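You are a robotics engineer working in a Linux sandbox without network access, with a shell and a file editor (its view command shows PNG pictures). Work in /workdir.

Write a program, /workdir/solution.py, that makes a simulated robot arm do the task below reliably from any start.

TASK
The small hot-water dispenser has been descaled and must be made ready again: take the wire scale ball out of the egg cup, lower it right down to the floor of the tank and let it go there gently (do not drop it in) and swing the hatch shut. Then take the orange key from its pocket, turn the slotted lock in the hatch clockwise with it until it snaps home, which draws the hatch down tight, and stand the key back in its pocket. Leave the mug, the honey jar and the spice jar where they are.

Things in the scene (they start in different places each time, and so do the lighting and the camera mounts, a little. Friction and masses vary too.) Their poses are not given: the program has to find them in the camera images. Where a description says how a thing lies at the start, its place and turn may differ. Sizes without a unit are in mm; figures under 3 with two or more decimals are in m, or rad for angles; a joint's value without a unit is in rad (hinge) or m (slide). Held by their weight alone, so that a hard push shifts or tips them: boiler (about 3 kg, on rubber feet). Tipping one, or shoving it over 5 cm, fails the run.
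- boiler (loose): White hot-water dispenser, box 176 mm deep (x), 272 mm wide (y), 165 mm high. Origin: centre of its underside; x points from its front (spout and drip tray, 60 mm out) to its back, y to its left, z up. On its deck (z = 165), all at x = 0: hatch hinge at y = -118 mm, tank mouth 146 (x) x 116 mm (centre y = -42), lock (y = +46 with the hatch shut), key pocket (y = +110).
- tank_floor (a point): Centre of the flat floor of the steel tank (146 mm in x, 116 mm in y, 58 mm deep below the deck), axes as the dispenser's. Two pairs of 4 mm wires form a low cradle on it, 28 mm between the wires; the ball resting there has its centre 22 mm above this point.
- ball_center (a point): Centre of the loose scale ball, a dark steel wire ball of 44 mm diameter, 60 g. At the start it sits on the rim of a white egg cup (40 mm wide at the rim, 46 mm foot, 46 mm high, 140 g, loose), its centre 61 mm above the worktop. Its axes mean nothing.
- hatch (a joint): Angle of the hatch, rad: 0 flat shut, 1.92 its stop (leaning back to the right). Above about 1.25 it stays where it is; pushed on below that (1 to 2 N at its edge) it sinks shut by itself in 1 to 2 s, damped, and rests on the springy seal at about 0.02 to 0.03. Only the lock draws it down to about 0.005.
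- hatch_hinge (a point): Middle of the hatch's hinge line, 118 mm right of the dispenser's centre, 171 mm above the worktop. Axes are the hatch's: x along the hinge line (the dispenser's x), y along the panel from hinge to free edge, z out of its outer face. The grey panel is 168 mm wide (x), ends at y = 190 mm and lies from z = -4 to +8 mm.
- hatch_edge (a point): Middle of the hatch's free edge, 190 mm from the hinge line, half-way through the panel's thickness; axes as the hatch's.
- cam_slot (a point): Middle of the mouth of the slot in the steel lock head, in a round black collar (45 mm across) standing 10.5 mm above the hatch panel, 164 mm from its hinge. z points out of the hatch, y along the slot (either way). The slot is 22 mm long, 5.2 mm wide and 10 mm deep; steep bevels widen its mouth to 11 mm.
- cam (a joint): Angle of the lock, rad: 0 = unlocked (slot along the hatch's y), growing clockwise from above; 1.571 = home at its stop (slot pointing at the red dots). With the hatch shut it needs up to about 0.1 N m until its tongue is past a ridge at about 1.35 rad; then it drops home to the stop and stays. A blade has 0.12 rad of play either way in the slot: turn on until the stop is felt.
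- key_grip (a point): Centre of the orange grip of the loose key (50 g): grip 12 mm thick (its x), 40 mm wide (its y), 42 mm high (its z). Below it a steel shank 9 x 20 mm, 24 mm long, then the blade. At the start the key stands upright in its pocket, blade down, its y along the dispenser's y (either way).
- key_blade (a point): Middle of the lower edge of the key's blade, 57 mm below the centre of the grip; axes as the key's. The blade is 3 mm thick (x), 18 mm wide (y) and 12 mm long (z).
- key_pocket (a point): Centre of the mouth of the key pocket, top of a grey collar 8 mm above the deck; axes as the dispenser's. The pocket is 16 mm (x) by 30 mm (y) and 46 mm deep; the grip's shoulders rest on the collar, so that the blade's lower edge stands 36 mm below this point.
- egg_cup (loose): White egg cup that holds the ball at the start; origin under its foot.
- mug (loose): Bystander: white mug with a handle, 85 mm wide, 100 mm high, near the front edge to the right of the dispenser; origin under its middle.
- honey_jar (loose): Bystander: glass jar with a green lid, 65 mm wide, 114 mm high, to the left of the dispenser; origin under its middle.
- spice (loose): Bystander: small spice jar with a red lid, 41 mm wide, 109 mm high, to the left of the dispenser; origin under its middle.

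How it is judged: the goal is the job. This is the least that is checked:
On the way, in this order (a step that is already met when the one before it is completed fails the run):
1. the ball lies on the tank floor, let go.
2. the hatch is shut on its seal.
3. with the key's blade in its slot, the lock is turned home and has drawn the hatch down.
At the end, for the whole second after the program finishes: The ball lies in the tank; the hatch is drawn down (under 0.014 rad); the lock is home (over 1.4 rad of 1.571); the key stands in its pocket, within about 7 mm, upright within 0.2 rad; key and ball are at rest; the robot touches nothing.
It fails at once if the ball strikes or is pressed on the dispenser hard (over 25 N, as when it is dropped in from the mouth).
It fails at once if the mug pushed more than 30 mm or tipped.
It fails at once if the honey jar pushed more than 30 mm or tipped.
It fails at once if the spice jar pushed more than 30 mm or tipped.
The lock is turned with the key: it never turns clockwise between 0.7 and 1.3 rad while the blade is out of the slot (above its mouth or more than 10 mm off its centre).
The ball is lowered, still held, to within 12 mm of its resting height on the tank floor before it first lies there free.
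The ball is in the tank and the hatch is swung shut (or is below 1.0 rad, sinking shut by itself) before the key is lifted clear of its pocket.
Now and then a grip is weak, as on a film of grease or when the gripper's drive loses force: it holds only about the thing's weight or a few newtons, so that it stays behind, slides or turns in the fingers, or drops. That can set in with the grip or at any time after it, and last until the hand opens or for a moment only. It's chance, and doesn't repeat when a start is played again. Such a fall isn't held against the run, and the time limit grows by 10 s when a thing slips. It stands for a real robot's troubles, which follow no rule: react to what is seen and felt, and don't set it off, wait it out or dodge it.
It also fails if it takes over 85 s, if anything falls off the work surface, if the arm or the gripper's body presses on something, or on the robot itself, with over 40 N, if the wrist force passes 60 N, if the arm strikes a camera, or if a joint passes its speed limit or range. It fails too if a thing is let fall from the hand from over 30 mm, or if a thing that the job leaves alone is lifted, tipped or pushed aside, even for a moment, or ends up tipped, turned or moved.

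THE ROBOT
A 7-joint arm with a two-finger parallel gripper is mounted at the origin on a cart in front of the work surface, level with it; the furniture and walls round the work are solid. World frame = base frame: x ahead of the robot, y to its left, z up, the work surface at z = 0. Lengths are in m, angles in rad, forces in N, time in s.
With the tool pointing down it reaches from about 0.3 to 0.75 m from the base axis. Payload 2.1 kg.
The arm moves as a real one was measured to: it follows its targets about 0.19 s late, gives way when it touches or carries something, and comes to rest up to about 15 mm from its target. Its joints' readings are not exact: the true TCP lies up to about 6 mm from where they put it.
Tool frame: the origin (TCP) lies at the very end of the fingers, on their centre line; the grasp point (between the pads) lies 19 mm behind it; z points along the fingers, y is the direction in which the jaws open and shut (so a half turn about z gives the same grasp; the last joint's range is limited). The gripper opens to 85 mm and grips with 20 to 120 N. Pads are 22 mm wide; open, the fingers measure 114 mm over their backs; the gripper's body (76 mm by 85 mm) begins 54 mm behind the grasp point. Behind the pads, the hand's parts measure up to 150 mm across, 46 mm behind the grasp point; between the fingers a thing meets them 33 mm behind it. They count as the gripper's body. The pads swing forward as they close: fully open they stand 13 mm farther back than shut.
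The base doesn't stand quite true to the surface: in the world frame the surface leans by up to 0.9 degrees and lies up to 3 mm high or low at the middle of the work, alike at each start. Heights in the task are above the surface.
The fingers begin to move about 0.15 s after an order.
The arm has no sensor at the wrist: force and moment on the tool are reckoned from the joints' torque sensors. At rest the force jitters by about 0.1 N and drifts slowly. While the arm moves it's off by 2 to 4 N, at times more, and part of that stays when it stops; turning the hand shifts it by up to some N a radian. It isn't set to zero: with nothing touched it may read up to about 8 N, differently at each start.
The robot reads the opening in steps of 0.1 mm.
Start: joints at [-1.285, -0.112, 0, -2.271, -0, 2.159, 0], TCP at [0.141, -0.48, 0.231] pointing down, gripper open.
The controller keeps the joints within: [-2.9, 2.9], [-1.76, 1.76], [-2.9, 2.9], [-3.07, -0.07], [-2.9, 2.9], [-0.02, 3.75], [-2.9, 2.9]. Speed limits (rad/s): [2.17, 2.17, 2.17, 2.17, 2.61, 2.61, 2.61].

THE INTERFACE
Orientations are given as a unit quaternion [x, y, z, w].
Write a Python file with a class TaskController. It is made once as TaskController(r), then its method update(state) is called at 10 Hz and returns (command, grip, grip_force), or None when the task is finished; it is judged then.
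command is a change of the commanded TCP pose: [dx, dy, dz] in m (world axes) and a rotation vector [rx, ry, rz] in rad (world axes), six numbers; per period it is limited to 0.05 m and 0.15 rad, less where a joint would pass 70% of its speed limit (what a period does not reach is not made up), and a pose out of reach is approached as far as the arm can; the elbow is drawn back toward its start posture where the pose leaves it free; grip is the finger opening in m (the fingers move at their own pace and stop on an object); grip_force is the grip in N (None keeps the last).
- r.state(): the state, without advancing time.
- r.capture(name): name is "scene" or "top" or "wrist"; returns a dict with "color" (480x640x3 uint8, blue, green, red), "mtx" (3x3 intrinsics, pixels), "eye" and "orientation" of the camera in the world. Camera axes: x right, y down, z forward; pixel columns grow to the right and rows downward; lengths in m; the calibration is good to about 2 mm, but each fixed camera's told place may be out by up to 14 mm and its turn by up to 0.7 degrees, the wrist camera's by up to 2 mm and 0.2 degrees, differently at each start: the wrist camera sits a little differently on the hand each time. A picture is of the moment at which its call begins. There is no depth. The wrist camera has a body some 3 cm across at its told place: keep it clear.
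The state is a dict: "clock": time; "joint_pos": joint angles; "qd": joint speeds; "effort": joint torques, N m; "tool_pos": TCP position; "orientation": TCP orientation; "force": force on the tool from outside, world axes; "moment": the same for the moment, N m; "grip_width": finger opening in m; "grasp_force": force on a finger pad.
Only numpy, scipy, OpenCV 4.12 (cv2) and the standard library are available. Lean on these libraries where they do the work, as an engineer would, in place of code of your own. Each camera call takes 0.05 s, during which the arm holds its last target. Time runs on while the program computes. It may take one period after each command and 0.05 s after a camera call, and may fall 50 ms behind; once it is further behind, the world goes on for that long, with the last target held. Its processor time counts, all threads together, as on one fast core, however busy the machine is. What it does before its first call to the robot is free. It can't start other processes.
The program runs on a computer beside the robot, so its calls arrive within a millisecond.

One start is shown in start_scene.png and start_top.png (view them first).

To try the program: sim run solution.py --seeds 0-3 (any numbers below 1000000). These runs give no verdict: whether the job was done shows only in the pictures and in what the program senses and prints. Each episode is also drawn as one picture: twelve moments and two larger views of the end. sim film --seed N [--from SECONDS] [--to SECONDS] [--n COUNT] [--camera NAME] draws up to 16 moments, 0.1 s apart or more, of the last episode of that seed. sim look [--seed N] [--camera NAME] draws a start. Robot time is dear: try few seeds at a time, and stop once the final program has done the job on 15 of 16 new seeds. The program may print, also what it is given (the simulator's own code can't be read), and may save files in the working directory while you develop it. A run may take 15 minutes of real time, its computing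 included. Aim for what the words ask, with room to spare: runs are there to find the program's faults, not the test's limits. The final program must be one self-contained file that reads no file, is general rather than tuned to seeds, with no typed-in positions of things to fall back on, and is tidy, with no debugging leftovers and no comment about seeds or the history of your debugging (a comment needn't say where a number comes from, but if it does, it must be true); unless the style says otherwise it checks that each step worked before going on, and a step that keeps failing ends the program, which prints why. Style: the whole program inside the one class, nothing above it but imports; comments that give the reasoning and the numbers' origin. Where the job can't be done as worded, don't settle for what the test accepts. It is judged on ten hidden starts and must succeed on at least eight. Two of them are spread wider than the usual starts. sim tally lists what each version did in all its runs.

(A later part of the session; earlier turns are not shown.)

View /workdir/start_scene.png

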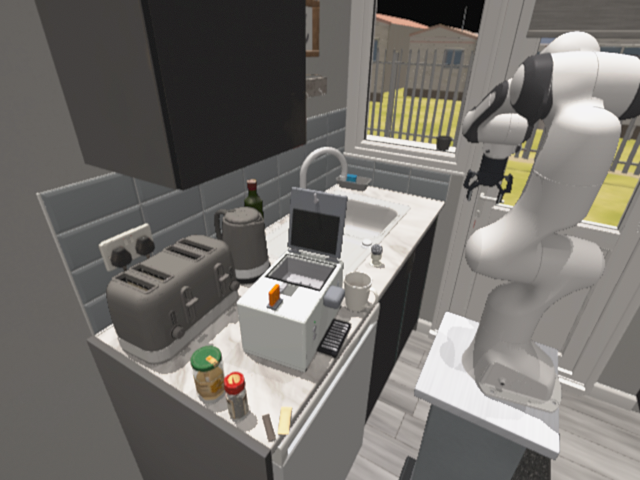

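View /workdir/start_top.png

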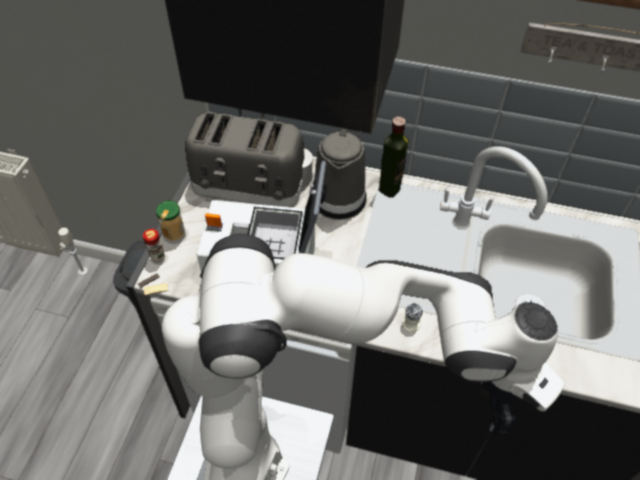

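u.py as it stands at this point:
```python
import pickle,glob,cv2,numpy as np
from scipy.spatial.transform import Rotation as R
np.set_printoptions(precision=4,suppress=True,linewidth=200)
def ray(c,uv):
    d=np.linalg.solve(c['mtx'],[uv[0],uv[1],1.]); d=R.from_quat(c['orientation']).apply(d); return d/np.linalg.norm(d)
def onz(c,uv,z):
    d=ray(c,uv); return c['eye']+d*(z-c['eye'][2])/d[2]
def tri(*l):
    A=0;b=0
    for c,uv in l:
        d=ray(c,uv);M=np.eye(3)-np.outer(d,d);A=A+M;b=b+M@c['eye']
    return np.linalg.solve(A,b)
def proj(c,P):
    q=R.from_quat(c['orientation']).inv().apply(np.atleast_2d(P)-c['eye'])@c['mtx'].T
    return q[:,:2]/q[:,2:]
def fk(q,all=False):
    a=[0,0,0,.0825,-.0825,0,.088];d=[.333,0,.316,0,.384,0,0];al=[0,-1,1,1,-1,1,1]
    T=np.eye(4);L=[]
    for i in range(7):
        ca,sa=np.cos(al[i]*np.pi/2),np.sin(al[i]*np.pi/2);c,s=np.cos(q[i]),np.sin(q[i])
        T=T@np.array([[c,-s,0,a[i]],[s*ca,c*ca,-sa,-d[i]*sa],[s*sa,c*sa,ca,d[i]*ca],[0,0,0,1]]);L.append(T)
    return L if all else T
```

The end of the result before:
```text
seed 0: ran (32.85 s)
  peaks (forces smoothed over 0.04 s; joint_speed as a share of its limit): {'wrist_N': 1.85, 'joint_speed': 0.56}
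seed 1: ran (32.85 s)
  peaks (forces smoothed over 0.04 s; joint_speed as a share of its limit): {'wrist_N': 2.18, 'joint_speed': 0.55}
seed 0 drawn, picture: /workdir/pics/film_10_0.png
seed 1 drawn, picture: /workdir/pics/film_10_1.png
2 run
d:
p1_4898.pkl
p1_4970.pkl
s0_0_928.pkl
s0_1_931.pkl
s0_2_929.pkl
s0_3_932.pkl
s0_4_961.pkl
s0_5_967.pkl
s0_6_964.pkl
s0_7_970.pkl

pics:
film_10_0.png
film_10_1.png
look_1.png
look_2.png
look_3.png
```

```bash
cd /workdir; cat > v3.py <<'E'
from u import *
o=[]
for f in sorted(glob.glob('d/p1_*')):
    log,pics,B,yaw=pickle.load(open(f,'rb'))
    a=[pics[n]['color'] for n in ('survey','low','tank_hi','tank_lo','behind_s','lock_hi','lock_lo','key')]
    o+=[np.hstack(a[:4]),np.hstack(a[4:])]
cv2.imwrite('a.png',np.vstack(o))
for i,l in enumerate(log):
    if i%2==0 or i>270:print('%.2f'%l['clock'],(l['ref']*1e3).round(1),((l['tool_pos']-l['ref'])*1e3).round(1),((l['cmd']-l['ref'])*1e3).round(1),((R.from_quat(l['orientation'])*R.from_quat(l['refq']).inv()).as_rotvec()*1e3).round(),l['force'].round(1),l['moment'].round(2)[2],round(l['grip_width']*1e3,1))
E
python3 v3.py; python3 -c "import matplotlib"
```

View /workdir/a.png

View /workdir/pics/film_10_0.png

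```text
0.00 [ 143.9 -478.   232.7] [-2.8 -2.2 -0.5] [0. 0. 0.] [-0. -0.  3.] [-0.2 -3.  -0.8] -0.02 85.4
0.25 [ 165.5 -460.8  236.3] [-23.7 -19.2  -4. ] [0. 0. 0.] [-0.  0. 25.] [-1.2 -3.2 -1.1] -0.07 85.0
0.45 [ 205.3 -429.   242.8] [-51.3 -46.9  -9.8] [0. 0. 0.] [-3.  2. 60.] [-1.8 -2.2 -0.3] -0.06 85.0
0.65 [ 257.4 -387.6  251.5] [-67.3 -68.4 -14.4] [0. 0. 0.] [-10.   4.  86.] [-0.4 -2.4 -1. ] 0.02 85.0
0.85 [ 313.7 -342.6  260.8] [-71.2 -74.6 -15.4] [0. 0. 0.] [-11.   3. 101.] [-0.4 -3.8  0. ] 0.01 85.0
1.05 [ 365.8 -301.2  269.4] [-66.3 -68.7 -13.3] [0. 0. 0.] [-15.   1. 102.] [-0.1 -4.3 -0.4] 0.02 85.0
1.25 [ 405.7 -269.4  276. ] [-55.  -52.2 -12.8] [0. 0. 0.] [-22.  -1.  89.] [-0.1 -2.3 -0.5] 0.01 85.0
1.45 [ 427.2 -252.2  279.5] [-36.4 -30.3  -6.8] [0. 0. 0.] [-32.  -5.  64.] [-0.3 -2.3 -1.2] -0.02 85.0
1.65 [ 430. -250.  280.] [-11.8  -8.    0. ] [0. 0. 0.] [-32. -13.  35.] [-0.3 -2.  -0.2] -0.01 85.0
1.85 [ 430. -250.  280.] [-0.5 -0.1  0.6] [0. 0. 0.] [-24. -16.  20.] [-2.1 -2.7 -1.1] -0.14 85.0
2.05 [ 430. -250.  280.] [ 0.4 -1.2 -0.7] [0. 0. 0.] [-17. -17.  15.] [-1.4 -2.6 -0.1] -0.06 85.0
2.25 [ 430. -250.  280.] [ 0.5 -1.4 -0.8] [0. 0. 0.] [-12. -20.  12.] [-1.4 -2.7 -0.7] -0.05 85.0
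2.45 [ 430.  -250.   277.6] [ 1.1 -0.2  1.9] [0. 0. 0.] [ -9. -22.  12.] [-1.6 -2.1 -1.2] -0.07 85.0
2.75 [ 430.  -250.   259.4] [ 1.7  0.8 19.8] [0. 0. 0.] [ -5. -24.  11.] [-1.9 -2.2 -1.5] -0.12 79.5
2.95 [ 430. -250.  230.] [ 0.8  1.9 42.5] [0. 0. 0.] [  5. -14.  10.] [-2.5 -2.2  0.4] -0.14 51.2
3.15 [ 430.  -250.   200.6] [ 0.7  1.8 49.1] [0. 0. 0.] [11. -7.  9.] [-0.1 -1.3  0. ] 0.01 44.0
3.35 [ 430.  -250.   182.4] [ 0.6  1.8 34.7] [0. 0. 0.] [14. -4.  9.] [-1.6 -2.5 -0.7] -0.07 44.0
3.55 [ 430. -250.  180.] [ 0.   2.3 11.7] [0. 0. 0.] [17. -0.  9.] [ 1.4 -0.9 -2.1] 0.14 44.0
3.75 [ 430. -250.  180.] [-0.1  2.6  2.2] [0. 0. 0.] [20.  3.  9.] [ 0.3 -1.7 -2.4] 0.05 44.0
3.95 [ 430. -250.  180.] [0.2 2.6 2.1] [0. 0. 0.] [19.  2.  9.] [-0.3 -1.3 -1.9] 0.01 44.0
4.15 [ 430. -250.  180.] [0.3 2.7 2.2] [-0.2 -1.6 -1.3] [19.  2.  9.] [-0.5 -1.1 -2.2] -0.01 44.0
4.35 [ 430. -250.  180.] [0.9 1.  2.5] [-0.6 -2.5 -2.8] [11.  1.  6.] [-1.8 -0.6 -2.3] -0.12 44.0
4.55 [ 430. -250.  180.] [ 1.  -0.3  1.5] [-1.3 -2.5 -3.9] [ 2. -0.  1.] [-1.4 -1.5 -2.5] -0.08 44.0
4.75 [ 430. -250.  180.] [ 0.3 -0.4 -0.1] [-1.5 -2.2 -4. ] [-2.  0. -1.] [-1.3 -1.6 -1.6] -0.07 44.0
4.95 [ 430. -250.  180.] [-0.2 -0.2 -0.9] [-1.5 -2.  -3.5] [-3.  1. -2.] [-1.  -2.2 -1. ] -0.02 44.0
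5.15 [ 430. -250.  180.] [-0.2 -0.2 -0.9] [-1.3 -1.9 -3. ] [-2.  1. -2.] [-1.  -2.1 -0.7] -0.03 44.0
5.45 [ 430.  -246.7  195.4] [ -0.1  -3.5 -16.3] [-1.3 -1.9 -3. ] [-2.  0. -2.] [-1.1 -2.3 -0.6] -0.04 44.0
5.65 [ 430.  -237.5  237.5] [  0.9 -12.1 -56.5] [-1.3 -1.9 -3. ] [-4. -3.  0.] [-2.3 -2.4 -2.6] -0.11 44.0
5.85 [ 430. -225.  295.] [  3.8 -20.6 -90.2] [-1.3 -1.9 -3. ] [-11.  -7.   4.] [-1.3 -3.9 -3.1] -0.01 44.0
6.05 [ 430.  -212.5  352.5] [  4.4 -23.5 -93.3] [-1.3 -1.9 -3. ] [-18.  -3.   6.] [ 0.7 -3.3 -1.3] 0.11 44.0
6.25 [ 430.  -203.3  394.6] [  2.5 -20.1 -71.4] [-1.3 -1.9 -3. ] [-28.  -6.   7.] [-1.1 -1.9 -0.7] -0.04 44.0
6.45 [ 430. -200.  410.] [  0.2 -12.2 -34.6] [-1.3 -1.9 -3. ] [-35. -12.   7.] [-0.3 -1.7 -0.2] 0.03 44.0
6.65 [ 432.8 -185.3  410. ] [ -2.2 -21.   -7. ] [-1.3 -1.9 -3. ] [-39. -18.  -0.] [ 0.6 -1.5  0.2] 0.09 44.0
6.85 [ 440.6 -143.3  410. ] [ -8.1 -57.1  -3.7] [-1.3 -1.9 -3. ] [-37. -17. -18.] [-0.9 -2.5 -0.8] -0.01 44.0
7.05 [452.4 -80.5 410. ] [-10.5 -92.6  -4.5] [-1.3 -1.9 -3. ] [-32. -12. -33.] [ 0.6 -5.4 -2. ] 0.14 44.0
7.25 [466.3  -6.4 410. ] [  -8.8 -109.5   -3.7] [-1.3 -1.9 -3. ] [-29. -12. -40.] [-1.8 -3.8 -1.4] -0.1 44.0
7.45 [480.2  67.7 410. ] [ -10.3 -109.1   -4.2] [-1.3 -1.9 -3. ] [-30. -15. -40.] [-1.3 -2.3 -0.8] -0.11 44.0
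7.65 [492.  130.5 410. ] [-17.7 -95.9  -5.3] [-1.3 -1.9 -3. ] [-36. -18. -35.] [ 0.3 -4.  -0.8] 0.1 44.0
7.85 [499.8 172.5 410. ] [-18.9 -69.5  -3.6] [-1.3 -1.9 -3. ] [-34. -26. -24.] [-0.4 -1.7 -0.5] 0.02 44.0
8.05 [502.6 187.2 410. ] [-13.2 -31.4  -3.8] [-1.3 -1.9 -3. ] [-13. -25. -10.] [-1.2 -1.9 -0.2] -0.06 44.0
8.25 [502.6 187.2 410. ] [-5.  -4.6 -5.2] [-1.3 -1.9 -3. ] [ -4. -23.   1.] [-0.9 -0.8 -0.7] -0.07 44.0
8.45 [502.6 187.2 410. ] [-0.8  0.3 -6.2] [-1.3 -1.9 -3. ] [ -1. -19.   3.] [-0.9 -2.7 -1. ] -0.07 44.0
8.65 [502.6 187.2 410. ] [ 0.2 -1.3 -5.4] [-1.3 -1.9 -3. ] [  1. -18.   2.] [-1.3 -2.5 -0.4] -0.09 44.0
8.85 [502.6 187.2 410. ] [-0.1 -1.2 -4.9] [-1.3 -1.9 -3. ] [  1. -19.   2.] [-1.3 -2.2 -0.2] -0.09 44.0
9.15 [502.7 186.9 398.6] [-0.3 -0.4  6.6] [-1.3 -1.9 -3. ] [  1. -19.   2.] [-1.2 -2.7 -0.1] -0.08 44.0
9.35 [502.8 186.  367.5] [-0.4  0.5 35.3] [-1.3 -1.9 -3. ] [  1. -14.   2.] [-1.1 -1.6  1.3] -0.07 44.0
9.55 [503.1 184.7 325. ] [-1.6  0.6 59.2] [-1.3 -1.9 -3. ] [-2.  3.  1.] [ 0.3 -1.4  1.4] 0.03 44.0
9.75 [503.3 183.5 282.5] [ 0.6  1.5 62.2] [-1.3 -1.9 -3. ] [-2.  6.  1.] [-0.9 -1.5  1.7] -0.07 44.0
9.95 [503.5 182.6 251.4] [ 0.7  1.1 47.6] [-1.3 -1.9 -3. ] [-3.  9.  0.] [ 0.2 -3.1 -1.5] 0.04 44.0
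10.15 [503.5 182.3 240. ] [-0.7 -0.3 21.2] [-1.3 -1.9 -3. ] [-5. 12.  0.] [ 1.4 -2.5  0.4] 0.14 44.0
10.35 [503.5 182.3 240. ] [-2.3 -1.4  0.7] [-1.3 -1.9 -3. ] [-6. 16. -0.] [ 0.3 -3.  -0.7] 0.07 44.0
10.55 [503.5 182.3 240. ] [-2.6 -1.5 -2. ] [-1.3 -1.9 -3. ] [-6. 16.  0.] [ 0.8 -2.1  0.3] 0.07 44.0
10.75 [503.5 182.3 240. ] [-2.5 -1.2 -2. ] [-0.6 -1.5 -2.4] [-6. 16.  0.] [ 1.  -2.3  0.1] 0.11 44.0
10.95 [503.5 182.3 240. ] [-1.8 -1.  -1.7] [ 0.7 -0.9 -1.3] [-5. 13.  0.] [ 0.6 -2.4 -0.4] 0.08 44.0
11.15 [503.5 182.3 240. ] [ 0.3 -0.1 -1. ] [ 0.8 -0.7 -0.5] [-2.  6.  0.] [ 0.8 -2.5 -1.4] 0.09 44.0
11.35 [503.5 182.3 240. ] [ 1.7  0.6 -0.5] [ 0.  -0.9 -0.2] [-0.  1.  0.] [ 0.5 -3.1 -1.5] 0.06 44.0
11.55 [503.5 182.3 240. ] [ 2.   0.8 -0.4] [-1.2 -1.4  0.1] [ 0. -1.  0.] [ 0.7 -3.2 -1.1] 0.08 44.0
11.75 [503.5 182.3 240. ] [ 2.   0.7 -0.5] [-2.4 -1.8  0.4] [ 0. -0.  0.] [ 0.7 -3.1 -1.4] 0.09 44.0
11.95 [503.1 182.  243.9] [ 1.8  0.7 -4.6] [-2.9 -2.   0.6] [-0.  0.  0.] [ 0.8 -3.7 -1.3] 0.1 44.0
12.25 [499.7 180.1 273. ] [  4.5   2.3 -32.3] [-2.9 -2.   0.6] [ 0. -2.  0.] [ 0.9 -3.4 -1.7] 0.1 38.1
12.45 [494.3 177.  320. ] [ 10.5   4.9 -67.3] [-2.9 -2.   0.6] [  3. -17.  -1.] [-0.2 -2.5 -1.7] -0.01 8.2
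12.65 [488.9 173.9 367. ] [ 10.7   4.5 -75.7] [-2.9 -2.   0.6] [ -1. -20.  -4.] [-0.5 -1.2 -1.3] -0.05 0.0
12.85 [485.6 172.  396.1] [  7.3   2.4 -51.4] [-2.9 -2.   0.6] [ -2. -28.  -7.] [ 1.  -1.5 -1.1] 0.09 0.0
13.05 [485.6 168.5 400. ] [  1.6   3.  -14.2] [-2.9 -2.   0.6] [ -1. -36. -10.] [-0.3 -2.3  0.4] 0.02 0.0
13.25 [488.9 143.7 400. ] [-2.4 26.3 -0.2] [-2.9 -2.   0.6] [  1. -40. -13.] [-0.5 -1.4 -0.2] -0.01 0.0
13.45 [494.7 100.7 400. ] [-5.2 57.2 -0.3] [-2.9 -2.   0.6] [  3. -36. -20.] [-0.1 -0.   0.7] 0.03 0.0
13.65 [501.3  51.2 400. ] [-2.9 72.5 -0.4] [-2.9 -2.   0.6] [  2. -33. -22.] [ 0.5 -0.8 -1.5] 0.04 0.0
13.85 [507.1   8.2 400. ] [ 0.4 64.9 -0.4] [-2.9 -2.   0.6] [  1. -32. -25.] [-0.2 -0.2 -1.5] -0.03 0.0
14.05 [510.4 -16.6 400. ] [ 1.8 40.5 -0.5] [-2.9 -2.   0.6] [  1. -32. -27.] [ 0.4 -2.5  0.4] 0.03 0.0
14.25 [510.8 -19.8 397. ] [ 1.9 10.7  2.2] [-2.9 -2.   0.6] [  3. -31. -27.] [ 0.5 -2.7 -0.1] 0.04 0.0
14.45 [510.8 -19.8 375.3] [ 1.6  0.3 23.7] [-2.9 -2.   0.6] [  3. -31. -25.] [-1.5 -2.  -1.2] -0.1 0.0
14.65 [510.8 -19.8 344.7] [-1.4  1.  45.5] [-2.9 -2.   0.6] [  3. -19. -23.] [-0.3 -1.6  0.8] 0.0 0.0
14.85 [510.8 -19.8 323. ] [-1.1  1.4 40. ] [-2.9 -2.   0.6] [  1. -17. -22.] [ 0. -1. -0.] 0.02 0.0
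15.05 [510.8 -19.8 320. ] [-1.7  0.9 13.4] [-2.9 -2.   0.6] [ -1. -11. -23.] [-0.8 -2.5 -1.3] -0.04 0.0
15.25 [510.8 -19.8 320. ] [-3.2  0.6  1.2] [-2.9 -2.   0.6] [ -2.  -6. -22.] [ 0.1 -2.9 -1.5] 0.05 0.0
15.55 [510.  -15.4 320.4] [-2.2 -4.2  0.7] [-2.9 -2.   0.6] [ -4.  -7. -22.] [ 0.1 -3.  -1. ] 0.03 0.0
15.75 [507.6  -2.7 321.7] [  0.2 -15.3  -0.4] [-2.9 -2.   0.6] [ -5.  -7. -19.] [-0.7 -2.9 -1.2] -0.03 0.0
15.95 [504.1  15.8 323.5] [  3.9 -26.1  -2.1] [-2.9 -2.   0.6] [-8. -7. -4.] [-1.2 -3.6 -1.5] -0.08 0.0
16.15 [500.2  37.2 325.5] [  7.9 -32.9  -3. ] [-2.9 -2.   0.6] [-12. -10.   4.] [-0.2 -4.7 -1.5] 0.01 0.0
16.35 [496.3  57.6 327.5] [  9.8 -34.3  -2.9] [-2.9 -2.   0.6] [-17. -14.   5.] [-0.  -4.1 -1.2] 0.02 0.0
16.55 [493.3  73.5 329. ] [ 10.2 -31.6  -0.9] [-2.9 -2.   0.6] [-20. -22.   5.] [-0.8 -4.1  0.6] -0.01 -0.0
16.75 [491.7  82.3 329.9] [  8.9 -23.    0.5] [-2.9 -2.   0.6] [-23. -27.   5.] [-1.2 -3.9  0.7] -0.05 -0.0
16.95 [491.3  84.4 329.8] [  7.2 -12.5   0.9] [-2.9 -2.   0.6] [-24. -29.   6.] [-1.2 -3.3 -0.4] -0.04 -0.0
17.15 [489.9  91.8 328.6] [  7.8 -15.4   2. ] [-2.9 -2.   0.6] [-25. -29.   6.] [-0.9 -3.1  0.4] -0.04 -0.0
17.35 [487.4 105.5 326.2] [  9.6 -25.6   4. ] [-2.9 -2.   0.6] [-24. -28.   5.] [ 0.6 -3.8 -0.7] 0.04 0.0
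17.55 [484.1 123.  323.3] [ 10.5 -32.    6.2] [-2.9 -2.   0.6] [-24. -28.   5.] [ 0.6 -3.4 -0.4] -0.01 0.0
17.75 [480.7 141.3 320.2] [  8.8 -33.6   6.9] [-2.9 -2.   0.6] [-25. -24.   6.] [ 1.  -1.8 -0.9] 0.02 0.0
17.95 [477.7 157.2 317.5] [  5.3 -31.    6.6] [-2.9 -2.   0.6] [-26. -19.   7.] [-0.4 -2.8 -0.8] -0.02 0.0
18.15 [475.7 168.  315.6] [  1.4 -24.8   6.6] [-2.9 -2.   0.6] [-27. -16.   7.] [ 0.8 -3.9  0.1] 0.1 0.0
18.35 [474.9 171.9 315. ] [ -1.5 -15.7   5.9] [-2.9 -2.   0.6] [-28. -16.   7.] [ 0.  -3.5  0.4] 0.03 0.0
18.55 [473.1 173.5 317.2] [ -1.1 -10.8   2. ] [-2.9 -2.   0.6] [-27. -17. -71.] [-0.6 -3.3 -0.3] -0.03 0.0
18.75 [468.  178.2 323.5] [  3.  -12.2  -4.5] [-2.9 -2.   0.6] [ -25.  -19. -265.] [ 0.9 -4.2 -1.1] 0.07 0.0
18.95 [460.6 185.  332.5] [  8.3 -13.3 -13.3] [-2.9 -2.   0.6] [ -22.  -21. -430.] [ 1.5 -4.6 -1.2] 0.06 0.0
19.15 [452.4 192.5 342.5] [ 13.7 -13.  -18.7] [-2.9 -2.   0.6] [ -13.  -29. -521.] [ 0.5 -2.4 -1.2] -0.05 0.0
19.35 [445.  199.3 351.5] [ 15.1 -10.6 -18.2] [-2.9 -2.   0.6] [  -4.  -36. -543.] [ 3.4 -0.6 -1.8] 0.2 0.0
19.55 [439.9 204.  357.8] [ 11.8  -7.  -13.7] [-2.9 -2.   0.6] [  -0.  -36. -464.] [ 2.3 -0.1 -1.2] 0.11 0.0
19.75 [438.1 205.7 360. ] [ 7.  -2.2 -7.8] [-2.9 -2.   0.6] [   1.  -35. -289.] [ 0.8 -0.2 -2. ] 0.04 0.0
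19.95 [439.6 208.3 357. ] [ 2.1 -1.4 -0.8] [-2.9 -2.   0.6] [   3.  -35. -226.] [ 1.8  0.8 -1. ] 0.11 0.0
20.15 [443.9 215.6 348.7] [-2.8 -7.4  7.9] [-2.9 -2.   0.6] [   7.  -35. -367.] [ 1.5  1.3 -1.9] 0.12 0.0
20.35 [450.1 226.1 336.7] [-10.5 -14.6  17.9] [-2.9 -2.   0.6] [   9.  -29. -519.] [ 0.7  2.4 -1.3] 0.2 0.0
20.55 [457.  237.8 323.3] [-17.8 -19.1  21.5] [-2.9 -2.   0.6] [   4.  -17. -608.] [1.2 1.7 0.9] 0.11 0.0
20.75 [463.2 248.3 311.3] [-18.6 -18.5  19.3] [-2.9 -2.   0.6] [   4.  -14. -630.] [-1.9  2.3  0.4] 0.25 0.0
20.95 [467.4 255.6 303. ] [-16.7 -14.6  14. ] [-2.9 -2.   0.6] [   3.  -13. -550.] [-1.4  3.9 -0.2] 0.32 0.0
21.15 [469.  258.2 300. ] [-12.9  -8.4   6.6] [-2.9 -2.   0.6] [   0.  -11. -374.] [-1.6  2.5 -2.2] 0.23 0.0
21.35 [469.  258.2 300. ] [-9.7 -3.9  1. ] [-2.9 -2.   0.6] [  -3.   -9. -233.] [-3.4  3.6 -0.4] 0.37 0.0
21.55 [469.  258.2 300. ] [-8.5 -3.   0.4] [-2.9 -2.   0.6] [  -3.   -9. -197.] [-3.1  3.8  0.5] 0.35 0.0
21.75 [469.  258.2 300. ] [-8.1 -2.8  1. ] [-2.9 -2.   0.6] [  -2.  -10. -191.] [-3.4  3.5  0.3] 0.35 0.0
21.95 [469.  258.2 300. ] [-8.1 -2.8  1. ] [-2.9 -2.   0.6] [  -2.  -10. -190.] [-3.4  3.4  0.2] 0.35 0.0
22.25 [471.8 258.8 291.9] [-11.   -3.3   9.1] [-2.9 -2.   0.6] [  -2.  -10. -189.] [-3.4  3.4  0.2] 0.36 0.0
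22.45 [478.8 260.1 272.5] [-16.7  -3.9  26.9] [-2.9 -2.   0.6] [  -2.  -12. -189.] [-4.1  3.1  0.6] 0.4 20.8
22.65 [485.7 261.4 253.1] [-17.2  -1.8  34.8] [-2.9 -2.   0.6] [  -0.  -15. -188.] [-4.   4.2  1.2] 0.4 49.4
22.85 [488.6 261.9 245. ] [-11.9   0.1  21.4] [-2.9 -2.   0.6] [  -3.  -14. -188.] [-2.4  3.7 -0. ] 0.3 50.0
23.05 [488.6 261.9 245. ] [-6.4  0.5  4.9] [-2.9 -2.   0.6] [  -7.  -10. -188.] [-4.1  5.4  0.2] 0.48 50.0
23.25 [488.6 261.9 245. ] [-5.4  0.3  1.5] [-2.9 -2.   0.6] [  -8.   -9. -188.] [-3.4  4.6  1. ] 0.38 50.0
23.45 [488.6 261.9 245. ] [-5.2  0.3  1.6] [-1.3 -2.1  0.1] [  -8.   -9. -188.] [-3.4  4.8  0.7] 0.39 50.0
23.65 [488.6 261.9 245. ] [-4.9 -0.1  1.6] [ 1.7 -2.2 -0.8] [  -8.   -9. -162.] [-3.3  4.7  0.4] 0.34 50.0
23.85 [488.6 261.9 245. ] [-3.5 -2.5  1.6] [ 4.1 -1.1 -1.8] [ -8.  -9. -71.] [-2.2  2.8  0. ] 0.22 50.0
24.05 [488.6 261.9 245. ] [-1.9 -4.9  0.8] [ 5.5  1.6 -2.4] [-9. -7.  5.] [-4.3  3.3 -1.9] 0.38 50.0
24.25 [488.6 261.9 245. ] [ 0.4 -4.4 -0.2] [ 5.6  4.4 -2.4] [-10.  -7.  36.] [-4.8  3.5 -0.1] 0.44 50.0
24.45 [488.6 261.9 245. ] [ 2.2 -2.  -0.9] [ 4.4  6.  -2. ] [-7. -6. 36.] [-5.   3.3 -0.7] 0.44 50.0
24.65 [488.2 264.3 245. ] [ 3.1 -2.  -1.1] [ 3.7  6.2 -1.7] [ 0. -3. 31.] [-3.5  3.3 -1. ] 0.33 50.0
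24.95 [485.  281.3 245. ] [  6.  -17.5  -0.7] [ 3.7  6.2 -1.7] [ 5. -1. 20.] [-3.1  2.9 -1.1] 0.29 50.0
25.15 [480.5 305.4 245. ] [  8.6 -32.6   0. ] [ 3.7  6.2 -1.7] [ 7. -3. 17.] [-2.5  2.4 -0.3] 0.25 50.0
25.35 [477.3 322.4 245. ] [  7.9 -28.3   0.5] [ 3.7  6.2 -1.7] [10. -6. 17.] [-3.1  3.1 -1.3] 0.27 50.0
25.55 [476.8 324.8 245. ] [ 4.3 -7.5 -0.1] [ 3.7  6.2 -1.7] [14. -8. 18.] [-3.   2.6 -2.1] 0.25 50.0
25.75 [476.8 324.8 245. ] [ 3.9  2.2 -1.2] [ 3.7  6.2 -1.7] [16. -9. 17.] [-2.   3.3 -0.9] 0.18 50.0
25.95 [476.8 324.8 245. ] [ 4.7  2.8 -1.4] [ 3.7  6.2 -1.7] [16. -9. 17.] [-2.5  3.6 -0.7] 0.25 50.0
26.15 [476.8 324.8 245. ] [ 4.9  2.9 -1.2] [ 0.8  4.5 -0.9] [16. -9. 17.] [-2.6  2.9 -1. ] 0.26 50.0
26.35 [476.8 324.8 245. ] [ 4.8  2.9 -1.2] [-2.2  2.7 -0.1] [16. -9. 10.] [-2.1  3.1 -1.1] 0.21 50.0
26.55 [476.8 324.8 245. ] [ 2.8  2.3 -1.8] [-4.3  1.3  0.8] [12. -3.  0.] [-2.2  2.3 -1.5] 0.2 50.0
26.75 [476.8 324.8 245. ] [ 0.2  2.3 -1.9] [-4.8 -0.1  2. ] [ 7.  4. -4.] [-2.5  2.3 -0.9] 0.23 50.0
26.95 [476.8 324.8 245. ] [-0.9  2.6 -1.4] [-4.3 -1.6  2.9] [ 5.  7. -5.] [-2.2  2.4 -1.1] 0.21 50.0
27.15 [476.8 324.8 245. ] [-0.9  2.7 -1.1] [-3.8 -3.2  3.6] [ 5.  7. -5.] [-2.3  2.1 -1.3] 0.21 50.0
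27.45 [478.8 324.8 245. ] [-2.   1.5 -1. ] [-3.8 -3.2  3.6] [ 3.  5. -4.] [-2.8  3.  -1.9] 0.26 50.0
27.65 [478.8 324.8 245. ] [-0.9  1.  -0.3] [-3.8 -3.2  3.6] [ 3.  3. -5.] [-3.4  3.  -1.6] 0.32 50.0
27.85 [478.8 324.8 245. ] [-0.5  0.9 -0. ] [-3.6 -3.5  3.6] [ 3.  3. -6.] [-3.4  3.3 -1.1] 0.32 50.0
27.95 [478.8 324.8 245. ] [-0.5  1.  -0. ] [-3.4 -3.8  3.6] [ 3.  3. -6.] [-3.4  3.4 -1.4] 0.32 50.0
28.05 [478.8 324.8 245. ] [-0.5  0.9 -0. ] [-3.3 -4.   3.7] [ 3.  2. -5.] [-3.1  3.2 -1.1] 0.3 50.0
28.15 [478.8 324.8 245. ] [-0.4  0.7 -0. ] [-3.2 -4.3  3.7] [ 2.  2. -5.] [-3.   3.3 -1.2] 0.28 50.0
28.25 [478.8 324.8 245. ] [-0.2  0.5 -0. ] [-3.1 -4.4  3.7] [ 1.  1. -4.] [-2.8  3.2 -1.5] 0.26 50.0
28.35 [478.8 324.8 245. ] [-0.1  0.3 -0. ] [-3.1 -4.5  3.7] [-0.  0. -4.] [-2.6  3.2 -1.3] 0.24 50.0
28.45 [478.8 324.8 245. ] [ 0.   0.1 -0. ] [-3.1 -4.5  3.7] [-1. -0. -3.] [-2.8  2.8 -1.3] 0.25 50.0
28.55 [478.8 324.8 245. ] [ 0.1  0.  -0. ] [-3.1 -4.6  3.7] [-1. -0. -3.] [-2.9  2.8 -1.3] 0.27 50.0
28.65 [478.8 326.8 245. ] [ 0.1 -2.  -0. ] [-3.1 -4.6  3.7] [-1. -0. -3.] [-2.9  2.8 -1.4] 0.25 50.0
28.85 [478.8 326.8 245. ] [ 0.1 -2.  -0. ] [-3.1 -4.6  3.7] [-1. -0. -3.] [-2.8  2.9 -1.6] 0.27 50.0
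28.95 [478.8 326.8 245. ] [-0.  -1.7  0. ] [-3.1 -4.6  3.7] [-1. -1. -2.] [-2.5  3.  -2. ] 0.24 50.0
29.05 [478.8 326.8 245. ] [-0.3 -1.   0.2] [-3.1 -4.6  3.7] [-1. -1. -1.] [-2.   3.3 -1.6] 0.19 50.0
29.15 [478.8 326.8 245. ] [-0.5 -0.5  0.4] [-3.1 -4.6  3.7] [-1. -1. -0.] [-1.7  3.8 -1.7] 0.18 50.0
29.25 [478.8 326.8 245. ] [-0.5 -0.4  0.4] [-2.9 -4.4  3.6] [-1. -1. -0.] [-1.8  3.6 -1.7] 0.18 50.0
29.35 [478.8 326.8 245. ] [-0.5 -0.5  0.4] [-2.8 -4.3  3.5] [-1. -1. -0.] [-2.   3.4 -1.7] 0.19 50.0
29.45 [478.8 326.8 245. ] [-0.4 -0.6  0.4] [-2.7 -4.1  3.3] [-1. -1. -0.] [-2.   3.5 -1.7] 0.2 50.0
29.55 [478.8 326.8 245. ] [-0.3 -0.6  0.4] [-2.6 -3.9  3.2] [-1. -1. -1.] [-1.9  3.7 -1.4] 0.18 50.0
29.65 [478.8 326.8 245. ] [-0.3 -0.7  0.5] [-2.5 -3.7  3.1] [-1. -1. -1.] [-2.   3.6 -1.5] 0.19 50.0
29.75 [478.8 326.8 245. ] [-0.2 -0.6  0.5] [-2.4 -3.5  2.9] [-1. -2. -1.] [-1.9  3.5 -1.5] 0.21 50.0
29.85 [478.8 326.8 245. ] [-0.2 -0.6  0.6] [-2.3 -3.4  2.7] [-1. -2. -1.] [-2.   3.4 -1.7] 0.2 50.0
29.95 [478.8 326.8 245. ] [-0.2 -0.5  0.6] [-2.3 -3.2  2.5] [-1. -2. -1.] [-1.9  3.5 -1.7] 0.21 50.0
30.05 [476.8 326.8 245. ] [ 1.7 -0.5  0.6] [-2.3 -3.2  2.5] [-1. -2. -0.] [-2.2  3.3 -1.5] 0.21 50.0
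30.25 [476.8 326.8 245. ] [ 1.7 -0.4  0.6] [-2.3 -3.2  2.5] [-1. -2. -0.] [-2.2  3.5 -1.6] 0.2 50.0
30.35 [476.8 326.8 245. ] [ 1.5 -0.3  0.6] [-2.3 -3.2  2.5] [-1. -2.  0.] [-2.2  3.4 -1.4] 0.21 50.0
30.45 [476.8 326.8 245. ] [1.2 0.1 0.6] [-2.3 -3.2  2.5] [-1. -1.  1.] [-1.6  4.2 -1.5] 0.17 50.0
30.55 [476.8 326.8 245. ] [1.  0.3 0.6] [-2.3 -3.2  2.5] [-1. -1.  1.] [-1.7  4.2 -1.3] 0.18 50.0
30.65 [476.8 326.8 245. ] [1.  0.4 0.6] [-2.5 -3.3  2.4] [-1. -1.  2.] [-1.6  4.2 -1.4] 0.16 50.0
30.75 [476.8 326.8 245. ] [1.  0.4 0.6] [-2.8 -3.4  2.2] [-1. -1.  2.] [-1.7  4.4 -1.5] 0.18 50.0
30.85 [476.8 326.8 245. ] [1.  0.3 0.6] [-3.1 -3.5  2. ] [-1. -1.  1.] [-1.5  4.3 -1.4] 0.16 50.0
30.95 [476.8 326.8 245. ] [1.  0.2 0.5] [-3.4 -3.6  1.9] [-1. -1.  1.] [-1.5  4.3 -1.5] 0.16 50.0
31.05 [476.8 326.8 245. ] [1.  0.1 0.5] [-3.7 -3.6  1.7] [-1. -1.  1.] [-1.6  4.2 -1.7] 0.17 50.0
31.15 [476.8 326.8 245. ] [1.  0.1 0.5] [-4.  -3.6  1.5] [-2. -1.  1.] [-1.6  4.3 -1.5] 0.18 50.0
31.25 [476.8 326.8 245. ] [0.9 0.1 0.5] [-4.3 -3.7  1.4] [-2. -1.  1.] [-1.5  4.2 -1.5] 0.17 50.0
31.35 [476.8 326.8 245. ] [0.9 0.1 0.5] [-4.6 -3.7  1.2] [-2. -1.  1.] [-1.6  4.1 -1.5] 0.17 50.0
Traceback (most recent call last):
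  File "<string>", line 1, in <module>
    import matplotlib
ModuleNotFoundError: No module named 'matplotlib'
```

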